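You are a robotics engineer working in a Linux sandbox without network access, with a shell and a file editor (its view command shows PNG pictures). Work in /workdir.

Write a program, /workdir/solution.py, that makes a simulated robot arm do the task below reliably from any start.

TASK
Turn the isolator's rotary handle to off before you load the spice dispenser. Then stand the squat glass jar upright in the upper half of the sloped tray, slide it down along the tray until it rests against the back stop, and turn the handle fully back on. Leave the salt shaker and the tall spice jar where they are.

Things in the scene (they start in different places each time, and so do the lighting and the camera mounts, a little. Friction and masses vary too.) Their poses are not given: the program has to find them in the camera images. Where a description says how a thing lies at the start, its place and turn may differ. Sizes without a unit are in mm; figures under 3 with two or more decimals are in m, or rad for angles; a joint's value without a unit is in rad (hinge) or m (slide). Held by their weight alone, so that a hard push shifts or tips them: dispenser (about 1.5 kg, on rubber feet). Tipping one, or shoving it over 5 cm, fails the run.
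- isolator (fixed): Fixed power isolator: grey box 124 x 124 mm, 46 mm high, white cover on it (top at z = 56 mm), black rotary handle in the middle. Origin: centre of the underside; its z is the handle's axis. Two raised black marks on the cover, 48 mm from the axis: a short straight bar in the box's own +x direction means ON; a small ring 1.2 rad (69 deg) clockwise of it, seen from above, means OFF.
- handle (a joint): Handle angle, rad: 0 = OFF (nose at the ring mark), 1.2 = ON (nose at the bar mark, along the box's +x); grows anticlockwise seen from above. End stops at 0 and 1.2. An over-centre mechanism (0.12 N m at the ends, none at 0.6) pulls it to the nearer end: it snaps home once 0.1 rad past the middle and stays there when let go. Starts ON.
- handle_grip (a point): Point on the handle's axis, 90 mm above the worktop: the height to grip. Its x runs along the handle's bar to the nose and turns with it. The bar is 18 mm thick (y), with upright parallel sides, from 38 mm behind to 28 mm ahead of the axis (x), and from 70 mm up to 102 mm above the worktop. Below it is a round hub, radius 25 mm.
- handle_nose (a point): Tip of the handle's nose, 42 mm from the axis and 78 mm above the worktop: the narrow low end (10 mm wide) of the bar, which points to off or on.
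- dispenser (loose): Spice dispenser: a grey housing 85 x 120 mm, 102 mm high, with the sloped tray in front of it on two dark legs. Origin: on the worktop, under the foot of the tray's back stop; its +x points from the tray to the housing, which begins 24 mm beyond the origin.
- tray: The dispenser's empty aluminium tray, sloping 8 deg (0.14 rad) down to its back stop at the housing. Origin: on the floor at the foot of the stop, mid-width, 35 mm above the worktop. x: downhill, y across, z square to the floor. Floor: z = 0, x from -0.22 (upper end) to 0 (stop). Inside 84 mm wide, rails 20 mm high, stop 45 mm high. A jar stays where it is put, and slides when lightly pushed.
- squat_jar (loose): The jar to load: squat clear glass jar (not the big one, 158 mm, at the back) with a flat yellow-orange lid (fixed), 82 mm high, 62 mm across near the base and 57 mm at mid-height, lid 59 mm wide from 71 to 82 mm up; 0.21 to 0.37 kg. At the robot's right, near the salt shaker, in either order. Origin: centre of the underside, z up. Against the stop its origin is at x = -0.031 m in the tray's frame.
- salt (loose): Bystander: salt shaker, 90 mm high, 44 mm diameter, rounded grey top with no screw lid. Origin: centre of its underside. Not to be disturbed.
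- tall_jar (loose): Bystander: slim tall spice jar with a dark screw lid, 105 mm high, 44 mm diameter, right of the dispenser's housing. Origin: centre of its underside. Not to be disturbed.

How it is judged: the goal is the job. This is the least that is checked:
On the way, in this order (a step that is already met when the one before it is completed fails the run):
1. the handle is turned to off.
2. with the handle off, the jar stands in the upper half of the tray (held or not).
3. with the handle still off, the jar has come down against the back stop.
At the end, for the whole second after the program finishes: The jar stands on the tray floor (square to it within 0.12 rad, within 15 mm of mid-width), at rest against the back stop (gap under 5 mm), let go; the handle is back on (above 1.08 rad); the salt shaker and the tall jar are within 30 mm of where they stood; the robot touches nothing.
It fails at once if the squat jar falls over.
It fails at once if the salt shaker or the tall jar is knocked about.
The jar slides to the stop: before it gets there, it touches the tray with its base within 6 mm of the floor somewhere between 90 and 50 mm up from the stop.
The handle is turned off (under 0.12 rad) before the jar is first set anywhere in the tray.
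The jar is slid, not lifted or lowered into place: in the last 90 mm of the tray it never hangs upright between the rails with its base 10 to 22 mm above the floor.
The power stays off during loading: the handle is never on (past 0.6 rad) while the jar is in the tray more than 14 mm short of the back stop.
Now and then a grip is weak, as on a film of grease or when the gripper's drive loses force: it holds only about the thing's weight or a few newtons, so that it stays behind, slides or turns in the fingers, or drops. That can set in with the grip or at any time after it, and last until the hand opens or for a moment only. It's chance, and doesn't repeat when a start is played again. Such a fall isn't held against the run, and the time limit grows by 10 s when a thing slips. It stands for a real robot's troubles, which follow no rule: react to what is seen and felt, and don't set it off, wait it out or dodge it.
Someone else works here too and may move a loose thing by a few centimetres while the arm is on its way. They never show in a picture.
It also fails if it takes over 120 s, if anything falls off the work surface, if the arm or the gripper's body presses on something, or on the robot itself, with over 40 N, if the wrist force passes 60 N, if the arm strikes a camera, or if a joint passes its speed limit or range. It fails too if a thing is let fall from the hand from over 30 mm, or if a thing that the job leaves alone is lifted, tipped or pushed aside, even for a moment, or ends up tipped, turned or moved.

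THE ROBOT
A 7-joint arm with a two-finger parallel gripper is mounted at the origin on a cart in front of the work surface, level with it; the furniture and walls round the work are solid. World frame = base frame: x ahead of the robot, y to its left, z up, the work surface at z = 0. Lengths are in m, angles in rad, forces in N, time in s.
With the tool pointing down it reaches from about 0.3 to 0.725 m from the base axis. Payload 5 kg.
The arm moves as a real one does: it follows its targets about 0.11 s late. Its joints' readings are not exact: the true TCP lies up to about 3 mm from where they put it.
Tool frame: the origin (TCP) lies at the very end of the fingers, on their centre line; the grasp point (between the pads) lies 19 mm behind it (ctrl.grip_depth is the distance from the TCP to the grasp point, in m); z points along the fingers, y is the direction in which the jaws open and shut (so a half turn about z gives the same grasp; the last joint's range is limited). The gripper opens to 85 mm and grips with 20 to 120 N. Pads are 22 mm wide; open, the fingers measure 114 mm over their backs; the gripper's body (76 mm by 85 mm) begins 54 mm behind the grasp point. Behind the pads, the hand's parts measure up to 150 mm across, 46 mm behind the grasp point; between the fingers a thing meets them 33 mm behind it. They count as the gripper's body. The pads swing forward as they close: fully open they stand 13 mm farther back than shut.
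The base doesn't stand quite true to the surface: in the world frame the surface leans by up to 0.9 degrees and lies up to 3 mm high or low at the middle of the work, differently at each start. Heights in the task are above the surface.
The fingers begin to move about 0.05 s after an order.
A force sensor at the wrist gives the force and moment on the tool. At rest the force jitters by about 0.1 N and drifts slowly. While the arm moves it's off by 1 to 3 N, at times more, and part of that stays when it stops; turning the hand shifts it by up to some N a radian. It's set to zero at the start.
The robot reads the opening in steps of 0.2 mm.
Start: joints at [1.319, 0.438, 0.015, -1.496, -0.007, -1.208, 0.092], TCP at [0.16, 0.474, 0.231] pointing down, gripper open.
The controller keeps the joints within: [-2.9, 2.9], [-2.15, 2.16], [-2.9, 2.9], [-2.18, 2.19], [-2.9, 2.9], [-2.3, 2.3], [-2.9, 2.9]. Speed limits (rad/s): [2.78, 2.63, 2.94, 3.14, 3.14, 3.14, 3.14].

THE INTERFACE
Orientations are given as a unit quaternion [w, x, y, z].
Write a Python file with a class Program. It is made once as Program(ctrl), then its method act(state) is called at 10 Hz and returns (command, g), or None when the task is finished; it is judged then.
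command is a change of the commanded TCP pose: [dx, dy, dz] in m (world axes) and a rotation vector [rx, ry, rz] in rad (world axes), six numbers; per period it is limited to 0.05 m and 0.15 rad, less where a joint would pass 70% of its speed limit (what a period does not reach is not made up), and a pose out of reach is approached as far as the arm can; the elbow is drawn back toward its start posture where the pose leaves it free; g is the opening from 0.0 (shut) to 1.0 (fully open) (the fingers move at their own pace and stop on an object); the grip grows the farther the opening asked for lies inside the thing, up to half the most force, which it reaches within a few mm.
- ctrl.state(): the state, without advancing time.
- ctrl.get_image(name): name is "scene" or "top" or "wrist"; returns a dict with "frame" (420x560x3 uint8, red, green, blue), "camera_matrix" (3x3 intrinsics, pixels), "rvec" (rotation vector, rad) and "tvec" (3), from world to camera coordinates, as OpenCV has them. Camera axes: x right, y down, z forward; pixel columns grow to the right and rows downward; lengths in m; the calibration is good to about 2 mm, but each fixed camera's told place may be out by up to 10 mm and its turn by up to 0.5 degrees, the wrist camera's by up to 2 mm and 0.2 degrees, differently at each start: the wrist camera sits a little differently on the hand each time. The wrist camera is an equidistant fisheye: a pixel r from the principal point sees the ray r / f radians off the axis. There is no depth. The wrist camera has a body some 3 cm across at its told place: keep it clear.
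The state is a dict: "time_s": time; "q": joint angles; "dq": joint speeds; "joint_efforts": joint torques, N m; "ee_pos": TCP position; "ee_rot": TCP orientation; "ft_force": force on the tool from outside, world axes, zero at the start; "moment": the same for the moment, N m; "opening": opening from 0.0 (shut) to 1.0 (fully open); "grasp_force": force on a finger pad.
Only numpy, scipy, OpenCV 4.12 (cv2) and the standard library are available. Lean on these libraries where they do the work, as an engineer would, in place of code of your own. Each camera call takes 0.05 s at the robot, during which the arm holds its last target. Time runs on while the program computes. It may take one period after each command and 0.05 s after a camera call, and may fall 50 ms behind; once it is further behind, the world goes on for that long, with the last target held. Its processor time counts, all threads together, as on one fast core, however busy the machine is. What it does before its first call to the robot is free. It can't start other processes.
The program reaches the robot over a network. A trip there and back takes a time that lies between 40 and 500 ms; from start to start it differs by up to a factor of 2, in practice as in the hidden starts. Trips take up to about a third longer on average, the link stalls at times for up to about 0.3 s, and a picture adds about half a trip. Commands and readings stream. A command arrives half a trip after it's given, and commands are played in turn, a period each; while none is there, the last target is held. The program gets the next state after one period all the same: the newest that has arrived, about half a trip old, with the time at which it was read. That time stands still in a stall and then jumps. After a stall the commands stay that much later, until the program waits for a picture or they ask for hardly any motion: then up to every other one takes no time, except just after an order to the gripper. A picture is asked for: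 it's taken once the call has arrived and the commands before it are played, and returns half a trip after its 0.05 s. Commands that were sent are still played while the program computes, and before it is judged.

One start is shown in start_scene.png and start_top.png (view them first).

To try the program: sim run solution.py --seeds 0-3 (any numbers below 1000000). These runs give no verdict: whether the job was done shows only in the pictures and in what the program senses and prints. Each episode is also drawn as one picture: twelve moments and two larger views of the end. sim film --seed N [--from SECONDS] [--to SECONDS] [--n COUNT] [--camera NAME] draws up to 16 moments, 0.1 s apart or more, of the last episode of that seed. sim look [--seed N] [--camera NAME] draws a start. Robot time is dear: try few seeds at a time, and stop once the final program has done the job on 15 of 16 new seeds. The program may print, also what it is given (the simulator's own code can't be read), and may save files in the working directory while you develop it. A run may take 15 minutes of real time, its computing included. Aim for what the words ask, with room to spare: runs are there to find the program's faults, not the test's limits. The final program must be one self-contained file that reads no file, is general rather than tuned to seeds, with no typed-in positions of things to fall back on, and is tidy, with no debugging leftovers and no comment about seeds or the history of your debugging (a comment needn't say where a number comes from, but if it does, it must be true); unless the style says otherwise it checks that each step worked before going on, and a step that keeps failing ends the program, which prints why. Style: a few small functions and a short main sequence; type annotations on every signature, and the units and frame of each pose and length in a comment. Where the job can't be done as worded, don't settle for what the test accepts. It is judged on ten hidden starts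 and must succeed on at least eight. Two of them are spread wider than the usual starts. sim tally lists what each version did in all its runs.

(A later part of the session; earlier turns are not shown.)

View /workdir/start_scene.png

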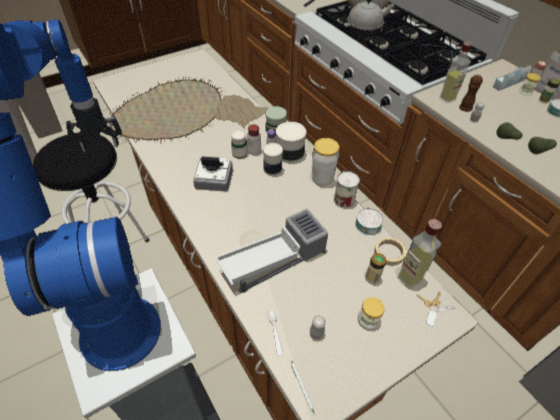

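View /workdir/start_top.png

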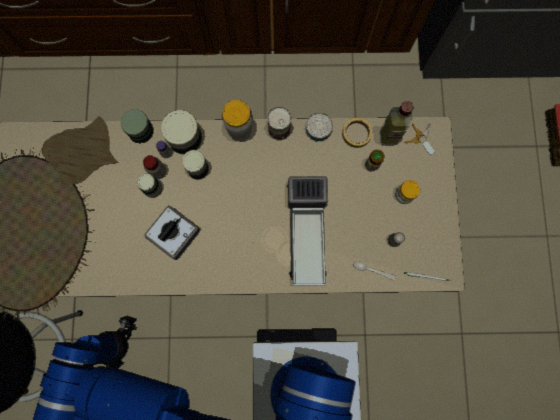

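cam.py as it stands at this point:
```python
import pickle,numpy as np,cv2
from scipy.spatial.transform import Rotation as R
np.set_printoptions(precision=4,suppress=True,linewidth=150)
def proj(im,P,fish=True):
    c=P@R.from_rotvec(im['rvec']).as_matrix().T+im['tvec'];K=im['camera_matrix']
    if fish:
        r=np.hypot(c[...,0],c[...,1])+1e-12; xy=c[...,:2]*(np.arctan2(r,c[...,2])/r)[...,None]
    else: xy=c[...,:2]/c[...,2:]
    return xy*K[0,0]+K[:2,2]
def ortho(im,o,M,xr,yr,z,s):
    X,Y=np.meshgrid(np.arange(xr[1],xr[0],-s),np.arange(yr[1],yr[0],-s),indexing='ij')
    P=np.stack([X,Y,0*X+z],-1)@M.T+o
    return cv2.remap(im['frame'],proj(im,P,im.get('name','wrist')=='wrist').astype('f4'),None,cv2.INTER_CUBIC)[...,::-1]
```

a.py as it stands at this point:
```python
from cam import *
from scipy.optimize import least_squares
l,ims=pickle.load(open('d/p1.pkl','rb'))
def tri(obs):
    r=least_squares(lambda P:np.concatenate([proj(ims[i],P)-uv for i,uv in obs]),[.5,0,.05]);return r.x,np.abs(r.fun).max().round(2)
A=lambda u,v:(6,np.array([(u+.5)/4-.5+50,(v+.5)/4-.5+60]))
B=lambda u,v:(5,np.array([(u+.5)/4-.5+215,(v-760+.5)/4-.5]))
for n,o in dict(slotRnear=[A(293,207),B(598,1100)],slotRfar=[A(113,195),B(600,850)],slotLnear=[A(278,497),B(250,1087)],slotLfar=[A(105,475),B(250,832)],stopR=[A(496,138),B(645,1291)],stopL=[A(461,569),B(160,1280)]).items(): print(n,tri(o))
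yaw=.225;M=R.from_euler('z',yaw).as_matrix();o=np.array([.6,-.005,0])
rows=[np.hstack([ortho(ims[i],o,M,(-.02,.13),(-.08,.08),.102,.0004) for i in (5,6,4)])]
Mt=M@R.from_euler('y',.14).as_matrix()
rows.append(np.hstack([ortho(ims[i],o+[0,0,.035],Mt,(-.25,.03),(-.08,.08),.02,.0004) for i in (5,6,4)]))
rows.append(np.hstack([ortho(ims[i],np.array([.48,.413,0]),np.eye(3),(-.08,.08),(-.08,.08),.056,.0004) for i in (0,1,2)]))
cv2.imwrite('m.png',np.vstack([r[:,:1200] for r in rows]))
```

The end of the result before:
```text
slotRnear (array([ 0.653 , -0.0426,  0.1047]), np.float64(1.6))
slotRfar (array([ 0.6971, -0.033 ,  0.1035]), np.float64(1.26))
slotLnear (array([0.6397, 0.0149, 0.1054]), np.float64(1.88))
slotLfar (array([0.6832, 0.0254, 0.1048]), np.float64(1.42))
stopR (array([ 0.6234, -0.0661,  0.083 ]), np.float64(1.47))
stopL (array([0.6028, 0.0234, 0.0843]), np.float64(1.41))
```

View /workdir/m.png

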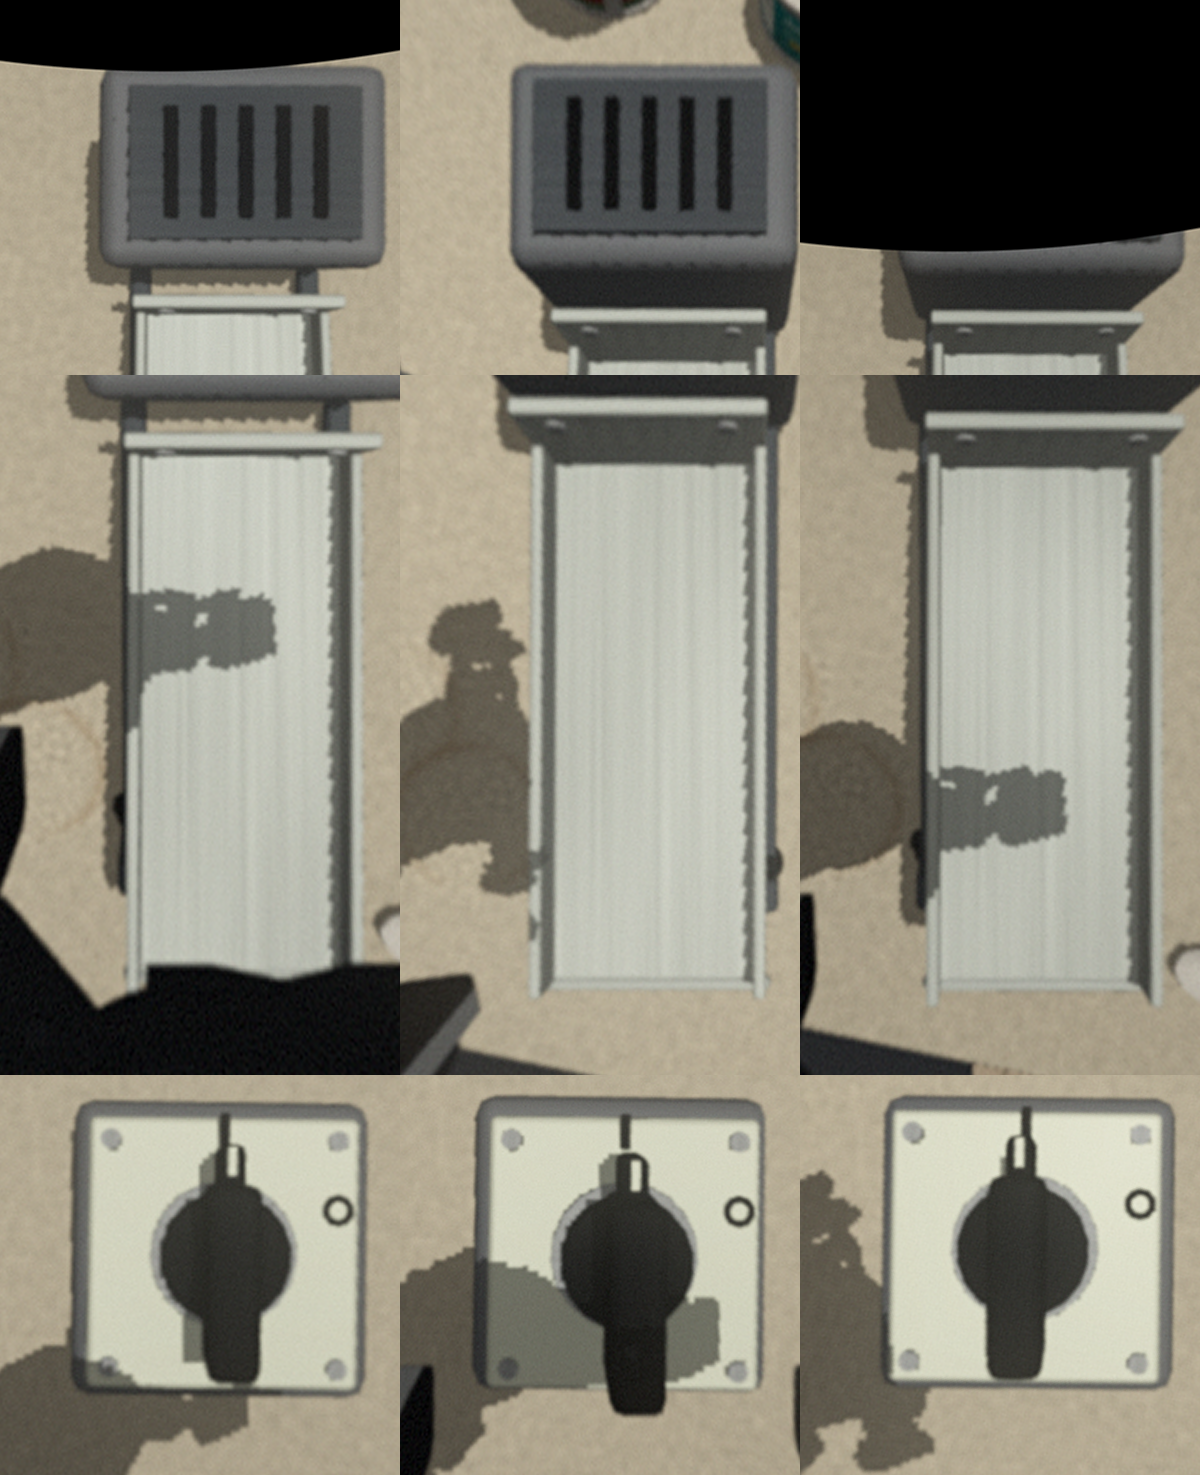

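```bash
cd /workdir; cat > a.py <<'E'
from cam import *
from scipy.optimize import least_squares
l,ims=pickle.load(open('d/p1.pkl','rb'))
def fk(q,L):
    r=np.eye(3);p=np.zeros(3)
    for i,(a,s) in enumerate(zip('zyzyzyz',(1,1,1,-1,1,-1,1))):
        p=p+r@L[i];r=r@R.from_euler(a,s*q[i]).as_matrix()
    return p+r@L[7],r
def mk(x):
    L=np.zeros((8,3));L[1,2]=x[0];L[3]=x[4],x[6],x[1];L[5]=x[5],x[7],x[2];L[7,2]=x[3];return L
S=l[::4]
r=least_squares(lambda x:np.concatenate([fk(s['q'],mk(x))[0]-s['ee_pos'] for s in S]),[.3,.4,.4,.3,0,0,0,0]);print(r.x,np.abs(r.fun).max())
L=mk(r.x)
for z in (.06,.085,.12,.2,.25):
  for pit in (-.14,0,.14):
    out=[]
    for x in (.29,.31,.33,.35,.7,.72):
        f=lambda u:np.r_[fk([0,u[0],0,u[1],0,u[2],0],L)[0][[0,2]]-[x,z],u[0]-u[1]-u[2]-np.pi-pit]
        s=least_squares(f,[.3,-1.8,-1]);out.append(s.x[1] if s.cost<1e-9 else np.nan)
    print(z,pit,np.array(out))
E
python3 a.py
```

```text
[ 0.5235  0.4296  0.332   0.5807 -0.0055 -0.0165 -0.0054 -0.0375] 0.023247603855685584
0.06 -0.14 [-2.599  -2.5452 -2.4907 -2.4354 -1.2483 -1.1523]
0.06 0 [-2.3701 -2.3135 -2.256  -2.1975 -0.7886 -0.6286]
0.06 0.14 [-2.1402 -2.0793 -2.0172 -1.9537     nan     nan]
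0.085 -0.14 [-2.5605 -2.5094 -2.4572 -2.4038 -1.225  -1.128 ]
0.085 0 [-2.3391 -2.284  -2.2278 -2.1704 -0.7547 -0.5865]
0.085 0.14 [-2.1151 -2.0551 -1.9936 -1.9307     nan     nan]
0.12 -0.14 [-2.4981 -2.4507 -2.4017 -2.3513 -1.1839 -1.0849]
0.12 0 [-2.2877 -2.2348 -2.1805 -2.1248 -0.6929 -0.5062]
0.12 0.14 [-2.0724 -2.0136 -1.9532 -1.8912     nan     nan]
0.2 -0.14 [-2.327  -2.2869 -2.2446 -2.2002 -1.0495 -0.9418]
0.2 0 [-2.1396 -2.0915 -2.0415 -1.9896 -0.4543     nan]
0.2 0.14 [-1.9437 -1.8877 -1.8297 -1.7696     nan     nan]
0.25 -0.14 [-2.2045 -2.1679 -2.1289 -2.0875 -0.9306 -0.8116]
0.25 0 [-2.0283 -1.9828 -1.935  -1.8851     nan     nan]
0.25 0.14 [-1.8428 -1.7882 -1.7314 -1.6721     nan     nan]
```

```bash
cd /workdir; cat > a.py <<'E'
from cam import *
import itertools
l,ims=pickle.load(open('d/p1.pkl','rb'))
def rots(q,sg):
    r=np.eye(3);o=[r]
    for i,(a,s) in enumerate(zip('zyzyzyz',sg)):
        r=r@R.from_euler(a,s*q[i]).as_matrix();o.append(r)
    return o
S=l[::2];best=[]
for sg in itertools.product((1,-1),repeat=7):
    E=np.array([rots(s['q'],sg)[-1].T@R.from_quat(s['ee_rot'],scalar_first=True).as_matrix() for s in S[::6]])
    best.append((E.std(0).max(),sg))
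best.sort();print(best[:4])
for _,sg in best[:4]:
  A=lambda q:np.hstack([r[:,[0,2]] for r in rots(q,sg)])
  x,*_=np.linalg.lstsq(np.vstack([A(s['q']) for s in S]),np.concatenate([s['ee_pos'] for s in S]),rcond=1e-6)
  print(sg,x.reshape(-1,2).T,max(np.abs(A(s['q'])@x-s['ee_pos']).max() for s in S))
sg=best[0][1]
x,*_=np.linalg.lstsq(np.vstack([A(s['q']) for s in S]),np.concatenate([s['ee_pos'] for s in S]),rcond=1e-6)
from scipy.optimize import least_squares
for z in (.06,.085,.12,.2,.25):
  for pit in (-.14,0,.14):
    out=[]
    for X in (.29,.31,.33,.35,.7,.72):
        f=lambda u:np.r_[(A([0,u[0],0,u[1],0,u[2],0])@x)[[0,2]]-[X,z],u[0]-u[1]-u[2]-np.pi-pit]
        s=least_squares(f,[.3,-1.8,-1]);out.append(s.x[1] if s.cost<1e-9 else np.nan)
    print(z,pit,np.array(out))
E
python3 a.py
```

```text
[(np.float64(4.3284461991572713e-16), (1, 1, 1, -1, 1, -1, 1)), (np.float64(0.011666075803633146), (1, -1, 1, 1, 1, 1, 1)), (np.float64(0.06807312024035062), (1, 1, 1, -1, -1, -1, 1)), (np.float64(0.06978622137531942), (1, -1, 1, 1, -1, 1, 1))]
(1, 1, 1, -1, 1, -1, 1) [[-0.0088  0.7873 -1.4361  1.4157 -1.1487  1.171   0.8267 -0.0388]
 [ 0.3793  0.3793  0.2261  0.2261  0.1834  0.1834  0.3965  0.3965]] 0.05939514158564807
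(1, -1, 1, 1, 1, 1, 1) [[-0.0101  1.2097 -1.8148  1.4291 -1.219   1.5551  0.2209 -0.0444]
 [-0.0264 -0.0264 -0.1013 -0.1013  0.074   0.074  -0.1813 -0.1813]] 0.05942605848081578
(1, 1, 1, -1, -1, -1, 1) [[-0.0083  0.234  -0.8538  0.8194  3.4771 -3.4644  0.2297 -0.0377]
 [ 0.5527  0.5527  0.2267  0.2267  0.1642  0.1642  0.5843  0.5843]] 0.0593025442165036
(1, -1, 1, 1, -1, 1, 1) [[-0.0091  0.7967 -1.4862  1.0885  3.1835 -2.8556 -0.2299 -0.0422]
 [-0.2048 -0.2048 -0.1013 -0.1013  0.0903  0.0903 -0.3712 -0.3712]] 0.06328051599969498
0.06 -0.14 [-2.4045 -2.3666 -2.3267 -2.285  -1.3203 -1.2468]
0.06 0 [-2.2771 -2.2244 -2.1711 -2.1171 -0.9211 -0.8165]
0.06 0.14 [-2.028  -1.9704 -1.9119 -1.8524 -0.1665     nan]
0.085 -0.14 [-2.3531 -2.3174 -2.2797 -2.24   -1.2885 -1.2145]
0.085 0 [-2.254  -2.2025 -2.1502 -2.0971 -0.9022 -0.7962]
0.085 0.14 [-2.0299 -1.9722 -1.9137 -1.8541 -0.1725     nan]
0.12 -0.14 [-2.2769 -2.244  -2.209  -2.1719 -1.2371 -1.1622]
0.12 0 [-2.2139 -2.1643 -2.1136 -2.0619 -0.8678 -0.759 ]
0.12 0.14 [-2.0251 -1.9676 -1.9092 -1.8498 -0.1574     nan]
0.2 -0.14 [-2.0874 -2.0594 -2.0291 -1.9965 -1.0876 -1.0086]
0.2 0 [-2.0928 -2.0476 -2.0009 -1.9527 -0.7498 -0.6286]
0.2 0.14 [-1.9822 -1.926  -1.8688 -1.8103     nan     nan]
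0.25 -0.14 [-1.9592 -1.9333 -1.905  -1.8745 -0.9676 -0.8833]
0.25 0 [-1.9995 -1.9568 -1.9124 -1.8663 -0.6412 -0.5032]
0.25 0.14 [-1.9339 -1.879  -1.8229 -1.7654     nan     nan]
```

```bash
cd /workdir; sed -i 's/r\[:,\[0,2\]\]/r/; s/x.reshape(-1,2)/x.reshape(-1,3)/; s/best\[:4\]:/best[:1]:/' a.py; python3 a.py
```

```text
[(np.float64(4.3284461991572713e-16), (1, 1, 1, -1, 1, -1, 1)), (np.float64(0.011666075803633146), (1, -1, 1, 1, 1, 1, 1)), (np.float64(0.06807312024035062), (1, 1, 1, -1, -1, -1, 1)), (np.float64(0.06978622137531942), (1, -1, 1, 1, -1, 1, 1))]
(1, 1, 1, -1, 1, -1, 1) [[ 0.     -0.      0.     -0.      0.     -0.     -0.     -0.    ]
 [-0.      0.0499  0.0499 -0.0413 -0.0413 -0.0299 -0.0299  0.    ]
 [ 0.1655  0.1655  0.2101  0.2101  0.1704  0.1704  0.1794  0.1794]] 2.2412627309620348e-15
0.06 -0.14 [-2.4917 -2.436  -2.3797 -2.3227 -1.0722 -0.9638]
0.06 0 [-2.3481 -2.2909 -2.2328 -2.1739 -0.7722 -0.6171]
0.06 0.14 [-2.2059 -2.1464 -2.0859 -2.0244 -0.2542     nan]
0.085 -0.14 [-2.4642 -2.4103 -2.3555 -2.2997 -1.0528 -0.9431]
0.085 0 [-2.3238 -2.2678 -2.2108 -2.1528 -0.7467 -0.5861]
0.085 0.14 [-2.1851 -2.1264 -2.0666 -2.0056 -0.1748     nan]
0.12 -0.14 [-2.4162 -2.365  -2.3126 -2.2589 -1.0168 -0.9042]
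0.12 0 [-2.281  -2.2269 -2.1717 -2.1151 -0.6986 -0.5257]
0.12 0.14 [-2.1476 -2.0903 -2.0317 -1.9717     nan     nan]
0.2 -0.14 [-2.2721 -2.2272 -2.1805 -2.1319 -0.8904 -0.7651]
0.2 0 [-2.1496 -2.1003 -2.0492 -1.9964 -0.5141 -0.2459]
0.2 0.14 [-2.029  -1.9752 -1.9196 -1.8622     nan     nan]
0.25 -0.14 [-2.163  -2.1214 -2.0778 -2.032  -0.7725 -0.6294]
0.25 0 [-2.0473 -2.0007 -1.9521 -1.9014 -0.2872     nan]
0.25 0.14 [-1.934  -1.8822 -1.8283 -1.7723     nan     nan]
```

```bash
cd /workdir; cat > vis.py <<'E'
from __future__ import annotations
from dataclasses import dataclass, replace
from typing import Any, Callable, Generator, Optional, Sequence
import cv2
import numpy as np
from scipy.optimize import least_squares
from scipy.spatial.transform import Rotation
Array = np.ndarray
SLOPE=.14;COVER_Z=.056;HOUSING_Z=.102;JAR_HEIGHT=.082;LID_RADIUS=.0295;LID_DEPTH=.011;HANDLE_ON=1.2

@dataclass(frozen=True)
class Pose:
    pos: Array
    yaw: float = 0.0
    pitch: float = 0.0
    @property
    def rot(self): return Rotation.from_euler("ZY", [self.yaw, self.pitch])
    def to_world(self, p): return self.pos + np.asarray(p,float) @ self.rot.as_matrix().T
    def to_local(self, p): return (np.asarray(p,float) - self.pos) @ self.rot.as_matrix()

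class View:
    def __init__(self, image, fisheye):
        self.image, self.fisheye = image, fisheye
        self.centre = -Rotation.from_rotvec(image["rvec"]).inv().apply(image["tvec"])
        log = np.log(cv2.GaussianBlur(image["frame"].astype(np.float32), (0, 0), 0.7) + 12)
        self.log=log
        self.light = log.mean(axis=2)
        self.yellow = (log[..., 0] + log[..., 1]) / 2 - log[..., 2]
    def project(self, points):
        model = cv2.fisheye if self.fisheye else cv2
        px, _ = model.projectPoints(points.reshape(-1, 1, 3), self.image["rvec"], self.image["tvec"], self.image["camera_matrix"], np.zeros(4))
        return px.reshape(*points.shape[:-1], 2)
    def plan(self, channel, centre, size, step):
        ticks = (np.arange(size) - (size - 1) / 2) * step
        x, y = np.meshgrid(ticks, ticks)
        return sample(channel, self.project(centre + np.dstack([x, y, 0 * x])))

def sample(channel, pixels):
    return cv2.remap(channel, pixels.astype(np.float32), None, cv2.INTER_LINEAR, borderMode=cv2.BORDER_REPLICATE)

def paint(shapes, step):
    """shapes: (x, y, half x, half y or None for disc, shade); first is the extent"""
    cx,cy,hx,hy,_=shapes[0]
    nx,ny=int(hx/step)*2+1,int(hy/step)*2+1
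    k=3
    x,y=np.meshgrid(cx+(np.arange(nx*k)-(nx*k-1)/2)*step/k,cy+(np.arange(ny*k)-(ny*k-1)/2)*step/k)
    out=np.zeros(x.shape,np.float32)
    for a,b,ha,hb,s in shapes:
        out[np.hypot(x-a,y-b)<ha if hb is None else (abs(x-a)<ha)&(abs(y-b)<hb)]=s
    return cv2.resize(out,(nx,ny),interpolation=cv2.INTER_AREA)

def match(view, channel, shapes, centre, radius, yaws, step):
    tpl=paint(shapes,step)
    size=int(2*radius/step)+max(tpl.shape)
    plan=view.plan(channel,centre,size,step);mid=(size-1)/2
    best=(-1,None)
    for yaw in yaws:
        turned=cv2.warpAffine(plan,cv2.getRotationMatrix2D((mid,mid),np.degrees(yaw),1),(size,size),borderMode=cv2.BORDER_REPLICATE)
        _,score,_,at=cv2.minMaxLoc(cv2.matchTemplate(turned,tpl,cv2.TM_CCOEFF_NORMED))
        if score>best[0]:
            xy=(np.array(at)+(np.array(tpl.shape[::-1])-1)/2-mid)*step-shapes[0][:2]
            best=(score,Pose(Pose(centre,yaw).to_world([*xy,0]),yaw))
    return best
RING=(0.048*np.cos(1.2),-0.048*np.sin(1.2))
ISO=[(0,0,.06,.06,.45),(0,0,.053,.053,1),(0,0,.027,None,0),(-.012,0,.034,.0105,0),(.03,0,.015,.005,.1),(.048,0,.007,.002,0),(*RING,.006,None,0),(*RING,.0037,None,1)]
HOUSE=[(.0665,0,.052,.07,1),(.0665,0,.0425,.06,.45),(.0665,0,.031,.047,.3)]+[(.066,y,.0225,.003,0) for y in np.arange(-2,3)*.015]
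DISP=[(-.055,0,.175,.07,.85),(-.11,0,.11,.048,.55),(-.11,0,.11,.040,1),(.01,0,.015,.048,.4)]+HOUSE[1:]
LID=[(0,0,.045,.045,0),(0,0,LID_RADIUS,None,1)]
E
cat > a.py <<'E'
from vis import *
import pickle,glob,time
D=pickle.load(open(glob.glob('d/p0*')[0],'rb'))
fr=[f'pics/look_{i}.png' for i in range(1,7)]+['start_top.png']
for f in fr:
    im=dict(D['top']);im['frame']=cv2.imread(f)[...,::-1].copy();v=View(im,False);t=time.process_time()
    a=match(v,v.light,ISO,np.array([.5,0,.056]),.55,np.arange(0,np.pi*2,.13),.003)
    b=match(v,v.light,DISP,np.array([.5,0,.08]),.4,np.arange(-1.5,1.5,.05),.003)
    c=match(v,v.yellow,LID,np.array([.5,-.3,.082]),.3,[0],.003)
    print([(round(s,2),p.pos.round(3),round(p.yaw,2)) for s,p in (a,b,c)],time.process_time()-t)
l,ims=pickle.load(open('d/p1.pkl','rb'))
for i in (0,1,2):
    v=View(ims[i],True);print(match(v,v.light,ISO,np.array([.47,.4,.056]),.04,np.arange(0,np.pi*2,.05),.0015))
for i in (5,6):
    v=View(ims[i],True);print(match(v,v.light,HOUSE,np.array([.65,0,.102]),.06,np.arange(-.3,.6,.03),.0015))
for i in (7,8,9):
    v=View(ims[i],True);print(match(v,v.yellow,LID,np.array([.45,-.37,.082]),.08,[0],.0015))
E
python3 a.py
```

```text
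[(0.78, array([0.482, 0.418, 0.056]), np.float64(6.24)), (0.79, array([0.639, 0.075, 0.08 ]), np.float64(-1.5)), (0.97, array([ 0.455, -0.384,  0.082]), 0)] 4.301484643
[(0.78, array([0.4  , 0.261, 0.056]), np.float64(2.99)), (0.78, array([ 0.599, -0.017,  0.08 ]), np.float64(-0.2)), (0.97, array([ 0.566, -0.255,  0.082]), 0)] 0.7988727449999997
[(0.8, array([0.391, 0.336, 0.056]), np.float64(5.98)), (0.87, array([0.516, 0.012, 0.08 ]), np.float64(0.0)), (0.98, array([ 0.455, -0.267,  0.082]), 0)] 1.0102718670000002
[(0.78, array([0.452, 0.244, 0.056]), np.float64(2.99)), (0.87, array([0.565, 0.021, 0.08 ]), np.float64(-0.15)), (0.97, array([ 0.431, -0.186,  0.082]), 0)] 0.8773673000000004
[(0.76, array([0.448, 0.289, 0.056]), np.float64(5.59)), (0.85, array([0.594, 0.111, 0.08 ]), np.float64(-0.1)), (0.96, array([ 0.497, -0.177,  0.082]), 0)] 0.6044073120000011
[(0.77, array([0.478, 0.4  , 0.056]), np.float64(6.24)), (0.86, array([0.623, 0.015, 0.08 ]), np.float64(-0.1)), (0.97, array([ 0.455, -0.177,  0.082]), 0)] 0.6059469110000002
[(0.8, array([0.454, 0.405, 0.056]), np.float64(5.59)), (0.86, array([ 0.5  , -0.012,  0.08 ]), np.float64(-0.05)), (0.97, array([ 0.563, -0.327,  0.082]), 0)] 0.6083315789999997
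(0.8427640795707703, Pose(pos=array([0.48875, 0.40375, 0.056  ]), yaw=np.float64(0.0), pitch=0.0))
(0.6759029030799866, Pose(pos=array([0.48569283, 0.40153623, 0.056     ]), yaw=np.float64(0.05), pitch=0.0))
(0.8472486734390259, Pose(pos=array([0.49041304, 0.40457523, 0.056     ]), yaw=np.float64(6.25), pitch=0.0))
(0.809966504573822, Pose(pos=array([ 0.5984575, -0.0249674,  0.102    ]), yaw=np.float64(0.2399999999999995), pitch=0.0))
(0.6209766864776611, Pose(pos=array([ 0.58846706, -0.02491881,  0.102     ]), yaw=np.float64(0.17999999999999955), pitch=0.0))
(0.9947625994682312, Pose(pos=array([ 0.462, -0.4  ,  0.082]), yaw=0, pitch=0.0))
(0.9811016917228699, Pose(pos=array([ 0.462, -0.4  ,  0.082]), yaw=0, pitch=0.0))
(0.987619161605835, Pose(pos=array([ 0.4635, -0.4015,  0.082 ]), yaw=0, pitch=0.0))
```

```bash
cd /workdir; cat >> vis.py <<'E'
def line(a,b,normal):
    n=max(2,int(np.linalg.norm(np.subtract(b,a))/.003))
    t=np.subtract(b,a)/np.linalg.norm(np.subtract(b,a))
    return np.stack([np.linspace(a,b,n),np.tile(t,(n,1)),np.tile(normal,(n,1))],axis=1)
def rect(x,y,z,hx,hy,sign,trim=.8):
    return np.concatenate([line((x+s*hx,y-hy*trim,z),(x+s*hx,y+hy*trim,z),(s*sign,0,0)) for s in (-1,1)]+[line((x-hx*trim,y+s*hy,z),(x+hx*trim,y+s*hy,z),(0,s*sign,0)) for s in (-1,1)])
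def circle(x,y,z,r,sign,n=60):
    a=np.linspace(0,2*np.pi,n,endpoint=False);out=np.c_[np.cos(a),np.sin(a),0*a]
    return np.stack([out*r+(x,y,z),np.cross((0,0,1),out),sign*out],axis=1)
def find_edges(view,channel,pose,edges,reach):
    p=pose.to_world(edges[:,0]);d=pose.rot.as_matrix()
    px,along,bright=view.project(np.stack([p,p+1e-3*edges[:,1]@d.T,p+1e-3*edges[:,2]@d.T]))
    n=(along-px)[:,::-1]*(1,-1);n/=np.linalg.norm(n,axis=1,keepdims=True)
    n*=np.sign(((bright-px)*n).sum(1,keepdims=True))
    s=np.arange(-reach-.75,reach+.76,.25)
    prof=sample(channel,px[:,None]+s[:,None]*n[:,None])
    grad=prof[:,6:]-prof[:,:-6]
    k=grad.argmax(1)
    ok=(grad.max(1)>.08)&(k>0)&(k<grad.shape[1]-1)&(px>2).all(1)&(px<np.array(channel.shape[::-1])-3).all(1)
    return px+s[3:-3][k][:,None]*n,n,ok
def fit(view,channel,pose,edges,free,reaches=(6,3,2)):
    def moved(u):
        d=np.zeros(4);d[free]=u
        return Pose(pose.pos+d[:3],pose.yaw+d[3],pose.pitch)
    u=np.zeros(len(free))
    for reach in reaches:
        px,n,ok=find_edges(view,channel,moved(u),edges,reach)
        res=lambda u:((view.project(moved(u).to_world(edges[:,0]))-px)*n).sum(1)*ok
        u=least_squares(res,u,loss='cauchy',f_scale=reach/4,x_scale=.001,max_nfev=15).x
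    return moved(u),ok&(abs(res(u))<1),res(u),px
def on_tray(e):
    t=Pose(np.array([0,0,.035]),0,SLOPE);m=t.rot.as_matrix()
    o=e@m.T;o[:,0]+=t.pos;return o
RAILS=on_tray(np.concatenate([line((-.21,s*.042,.02),(-.01,s*.042,.02),(0,s,0)) for s in (-1,1)]))
STOP=on_tray(line((0,-.04,.045),(0,.04,.045),(1,0,0)))
SLOTS=np.concatenate([rect(.066,y,.102,.0225,.003,1,.7) for y in np.arange(-2,3)*.015])
PLATE=[(.0665,0,.030,.046,.3)]+HOUSE[3:]
E
cat > a.py <<'E'
from vis import *
import pickle,glob,time
np.set_printoptions(precision=4,suppress=True)
D=pickle.load(open(glob.glob('d/p0*')[0],'rb'))
fr=[f'pics/look_{i}.png' for i in range(1,7)]+['start_top.png']
DE=[(-.055,0,.18,.072,0),(-.11,0,.115,.050,.8),(-.105,0,.11,.036,0),(.062,0,.052,.064,1),(.0665,0,.035,.053,.6)]
for f in fr:
    im=dict(D['top']);im['frame']=cv2.imread(f)[...,::-1].copy();v=View(im,False)
    g=np.minimum(np.hypot(*np.gradient(v.light)),.08)
    s,p=match(v,g,DE,np.array([.5,0,.08]),.4,np.arange(-1.5,1.5,.05),.003);print(s,p,match(v,g,DE,np.array([.5,0,.08]),.4,[y for y in np.arange(-3.14,3.14,.05) if abs(y-p.yaw)>.3],.003)[0])
l,ims=pickle.load(open('d/p1.pkl','rb'));out=[]
def show(v,r):
    o=cv2.resize(v.image['frame'][...,::-1],None,fx=2,fy=2,interpolation=cv2.INTER_CUBIC)
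    for p,k in zip(r[3],r[1]): cv2.circle(o,tuple((p*2+.5).round().astype(int).tolist()),1,(0,255,0) if k else (0,0,255),-1)
    out.append(o[:640,300:900]);print(r[0],r[1].mean().round(2),r[2][r[1]].std().round(2))
for i in (0,1,2):
    v=View(ims[i],True);s,p=match(v,v.light,ISO,np.array([.47,.4,.056]),.04,np.arange(0,np.pi*2,.05),.0015)
    show(v,fit(v,v.light,p,rect(0,0,0,.0525,.0525,-1),[0,1,2,3]))
    r=fit(v,v.light,p,np.concatenate([circle(a,b,0,.004,1,12) for a in (-.045,.045) for b in (-.045,.045)]),[0,1,2,3]);print('screws',r[0],r[1].mean())
for i in (5,6):
    v=View(ims[i],True);s,p=match(v,v.light,PLATE,np.array([.65,0,.102]),.06,np.arange(-.3,.6,.03),.0015);print(s,p)
    p=Pose(p.pos-[0,0,.102],p.yaw)
    r=fit(v,v.light,p,SLOTS,[0,1,2,3],(3,2));print('slots',r[0])
    r=fit(v,v.light,r[0],np.concatenate([SLOTS,RAILS,STOP]),[0,1,2,3]);show(v,r)
    print(fit(v,v.light,r[0],np.concatenate([RAILS,STOP]),[0,1,2,3])[0])
v=View(ims[4],True);show(v,fit(v,v.light,r[0],np.concatenate([RAILS,STOP]),[0,1,2,3]))
for i in (7,8,9):
    v=View(ims[i],True);s,p=match(v,v.yellow,LID,np.array([.45,-.37,.082]),.08,[0],.0015)
    show(v,fit(v,v.yellow,p,circle(0,0,0,LID_RADIUS,-1),[0,1,2]))
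cv2.imwrite('m.png',np.vstack([np.hstack(out[i:i+3]) for i in (0,3,6)]))
E
python3 a.py
```

View /workdir/m.png

```text
0.6699303388595581 Pose(pos=array([ 0.5912, -0.0015,  0.08  ]), yaw=np.float64(0.25000000000000155), pitch=0.0) 0.5656028985977173
0.6899743676185608 Pose(pos=array([ 0.6027, -0.0095,  0.08  ]), yaw=np.float64(-0.1499999999999988), pitch=0.0) 0.5367602109909058
0.7086521983146667 Pose(pos=array([0.5214, 0.0131, 0.08  ]), yaw=np.float64(0.05000000000000138), pitch=0.0) 0.565379798412323
0.7330877780914307 Pose(pos=array([0.5648, 0.0205, 0.08  ]), yaw=np.float64(-0.1499999999999988), pitch=0.0) 0.5469211339950562
0.7214162945747375 Pose(pos=array([0.5963, 0.1079, 0.08  ]), yaw=np.float64(-0.09999999999999876), pitch=0.0) 0.5448895692825317
0.7054879665374756 Pose(pos=array([0.6082, 0.0163, 0.08  ]), yaw=np.float64(-0.09999999999999876), pitch=0.0) 0.5069178938865662
0.712673008441925 Pose(pos=array([ 0.5032, -0.0152,  0.08  ]), yaw=np.float64(-0.04999999999999871), pitch=0.0) 0.5589482188224792
Pose(pos=array([0.4898, 0.4045, 0.063 ]), yaw=np.float64(-0.013037087567864687), pitch=0.0) 0.99 0.26
screws Pose(pos=array([0.4889, 0.4042, 0.0585]), yaw=np.float64(-0.014305350406360669), pitch=0.0) 0.8958333333333334
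Pose(pos=array([0.4907, 0.4044, 0.0613]), yaw=np.float64(-0.015565968822019521), pitch=0.0) 0.82 0.27
screws Pose(pos=array([0.4873, 0.4029, 0.0625]), yaw=np.float64(0.03819611775187881), pitch=0.0) 0.3125
Pose(pos=array([0.4922, 0.4025, 0.0623]), yaw=np.float64(6.2688736516203), pitch=0.0) 0.95 0.19
screws Pose(pos=array([0.4914, 0.403 , 0.0586]), yaw=np.float64(6.269479279487723), pitch=0.0) 0.9791666666666666
0.8807071447372437 Pose(pos=array([ 0.6028, -0.0239,  0.102 ]), yaw=np.float64(0.2399999999999995), pitch=0.0)
slots Pose(pos=array([ 0.6036, -0.0229, -0.0003]), yaw=np.float64(0.22485928977195713), pitch=0.0)
Pose(pos=array([ 0.6032, -0.0223,  0.003 ]), yaw=np.float64(0.22129172378399156), pitch=0.0) 0.9 0.42
Pose(pos=array([ 0.6032, -0.0219,  0.0048]), yaw=np.float64(0.22273153831981599), pitch=0.0)
0.8861404061317444 Pose(pos=array([ 0.6061, -0.0246,  0.102 ]), yaw=np.float64(0.2399999999999995), pitch=0.0)
slots Pose(pos=array([ 0.6075, -0.0228, -0.0011]), yaw=np.float64(0.22030750860476359), pitch=0.0)
Pose(pos=array([ 0.6056, -0.0241,  0.0027]), yaw=np.float64(0.22213211010541595), pitch=0.0) 0.98 0.33
Pose(pos=array([ 0.6055, -0.0244,  0.0031]), yaw=np.float64(0.221014366560326), pitch=0.0)
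Pose(pos=array([ 0.6021, -0.0219,  0.0048]), yaw=np.float64(0.22380115804330217), pitch=0.0) 0.81 0.17
Pose(pos=array([ 0.4623, -0.4   ,  0.0823]), yaw=np.float64(0.0), pitch=0.0) 1.0 0.24
Pose(pos=array([ 0.4631, -0.4002,  0.0848]), yaw=np.float64(0.0), pitch=0.0) 0.8 0.53
Pose(pos=array([ 0.464 , -0.4022,  0.082 ]), yaw=np.float64(0.0), pitch=0.0) 1.0 0.33
```

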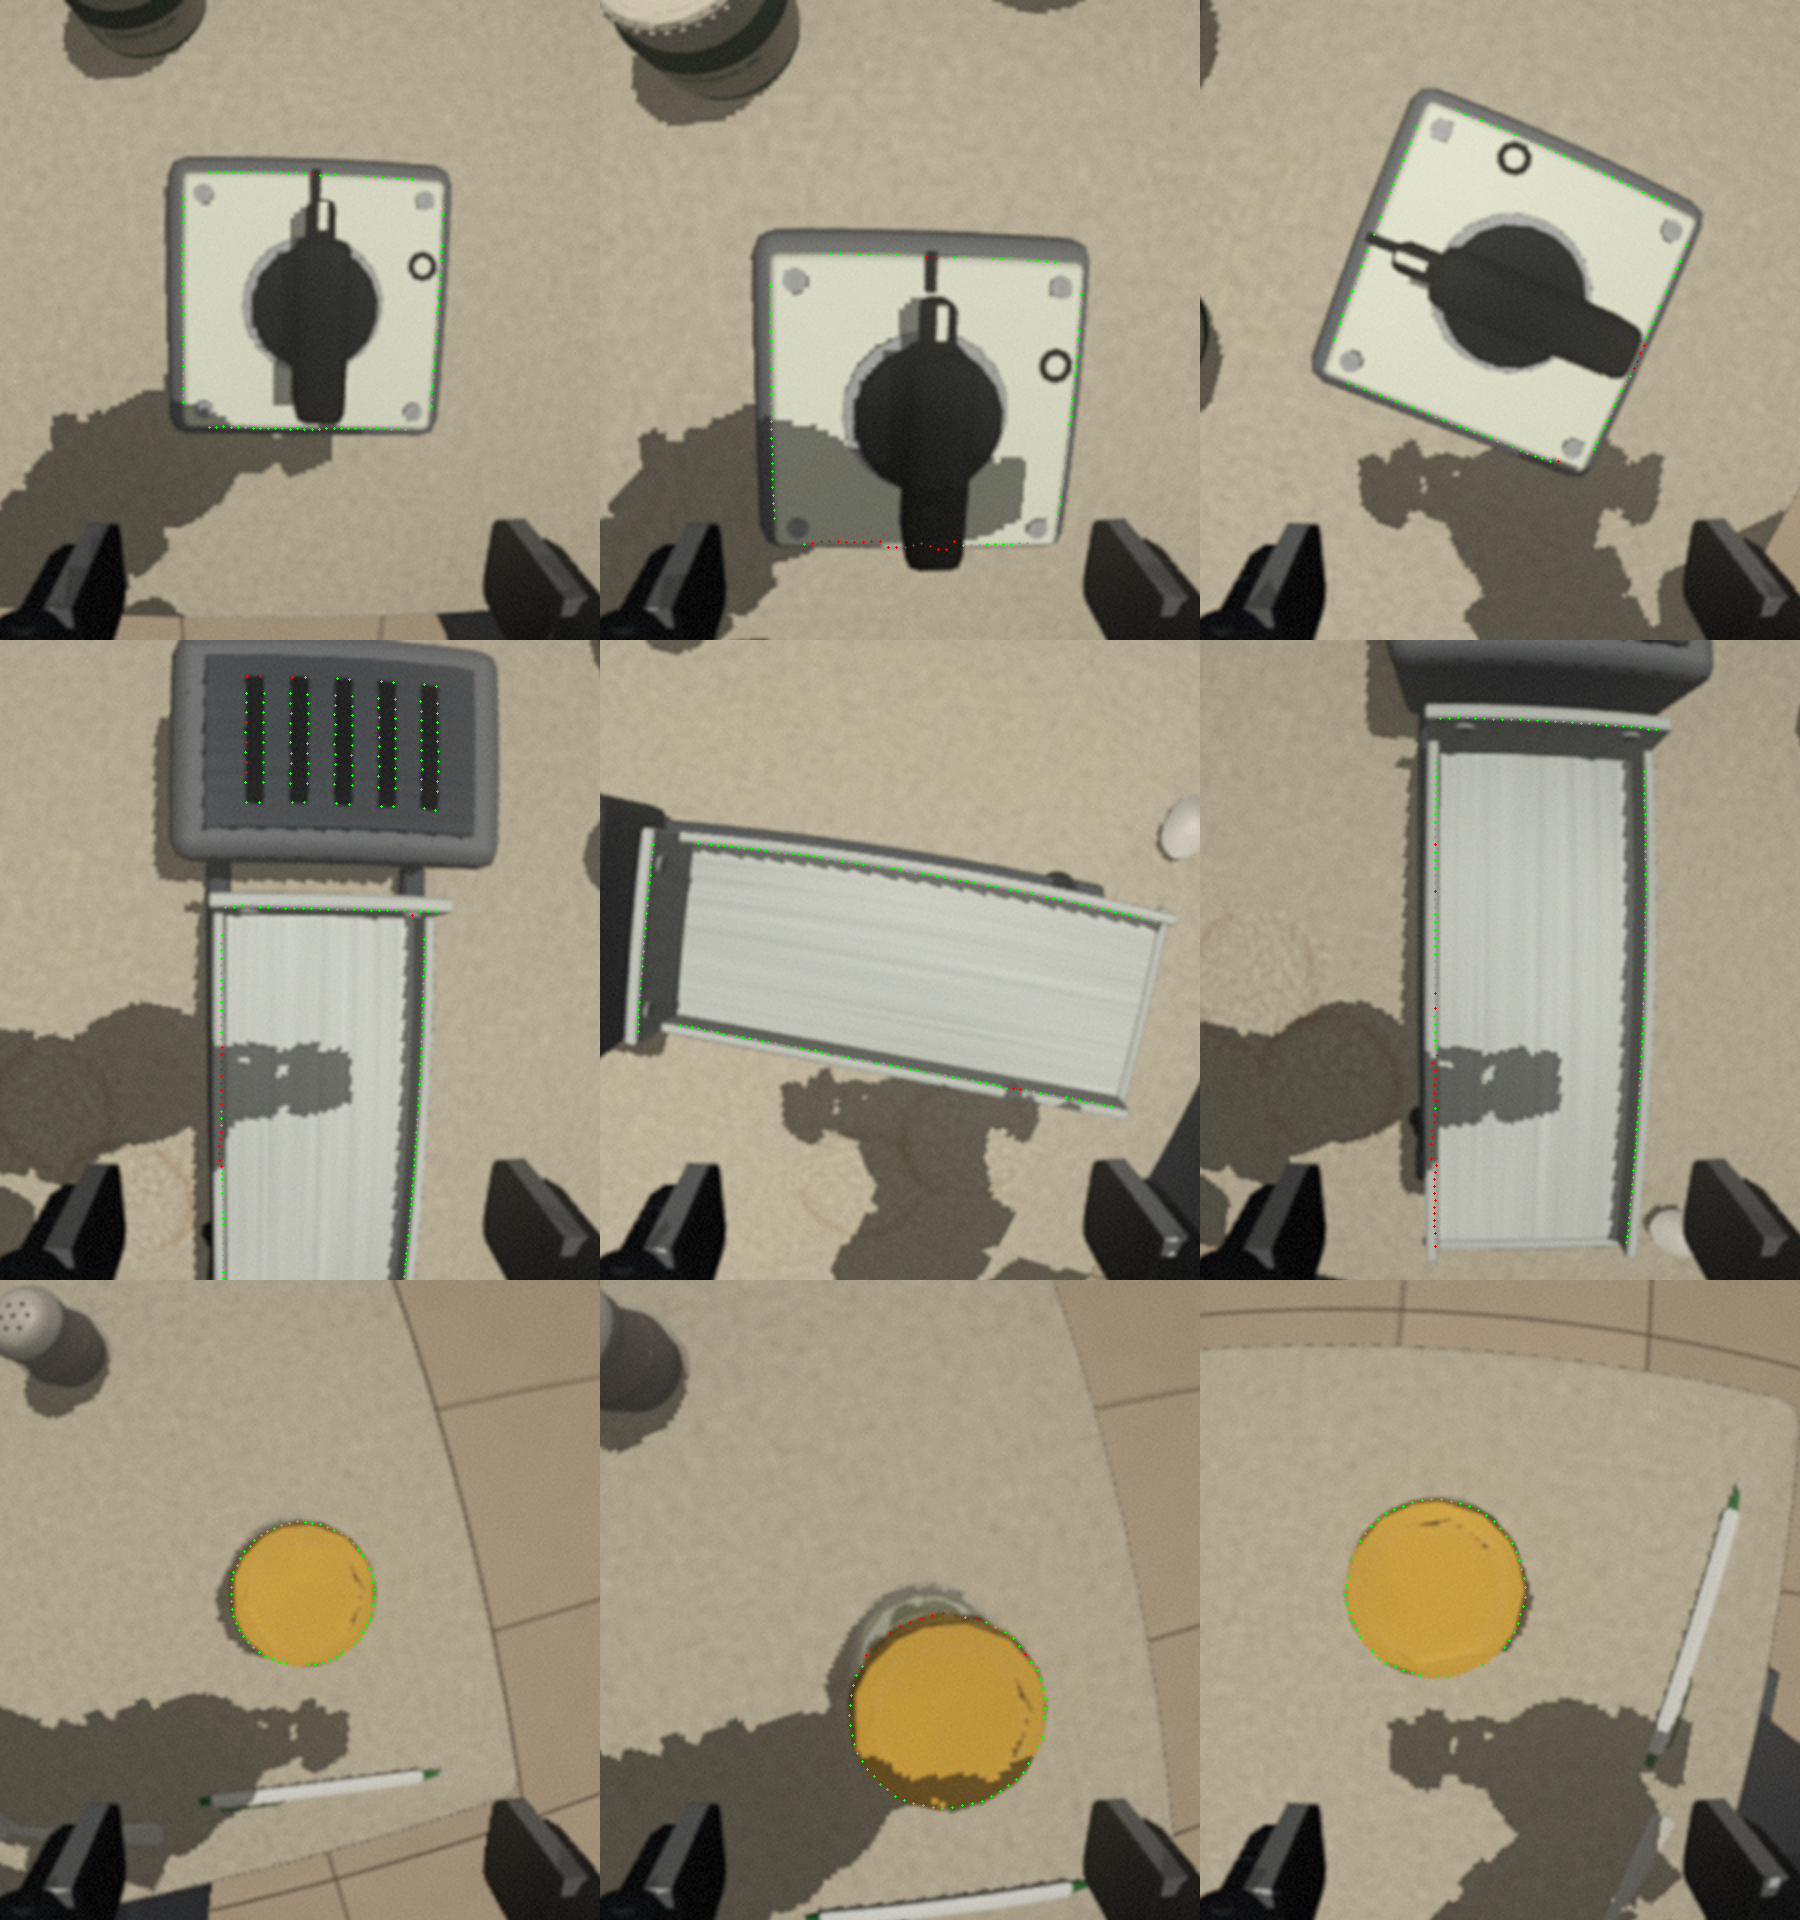

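```bash
cd /workdir; cat > a.py <<'E'
from vis import *
import pickle,glob,time
D=pickle.load(open(glob.glob('d/p0*')[0],'rb'))
fr=[f'pics/look_{i}.png' for i in range(1,7)]+['start_top.png'];out=[]
for f in fr:
    im=dict(D['top']);im['frame']=cv2.imread(f)[...,::-1].copy();v=View(im,False)
    c=np.array([.53,-.27,.06]);P=lambda ch:v.plan(ch,c,250,.0016)[::-1,::-1].swapaxes(0,1)
    g=lambda a,k:cv2.cvtColor(np.clip((a-np.median(a))*k+128,0,255).astype('u1'),cv2.COLOR_GRAY2BGR)
    out.append(np.vstack([P(im['frame'])[...,::-1],g(P(v.light),150),g(P(v.yellow),400),g(np.hypot(*np.gradient(P(v.light))),1500)]))
cv2.imwrite('m.png',np.hstack(out))
E
python3 a.py
```

View /workdir/m.png

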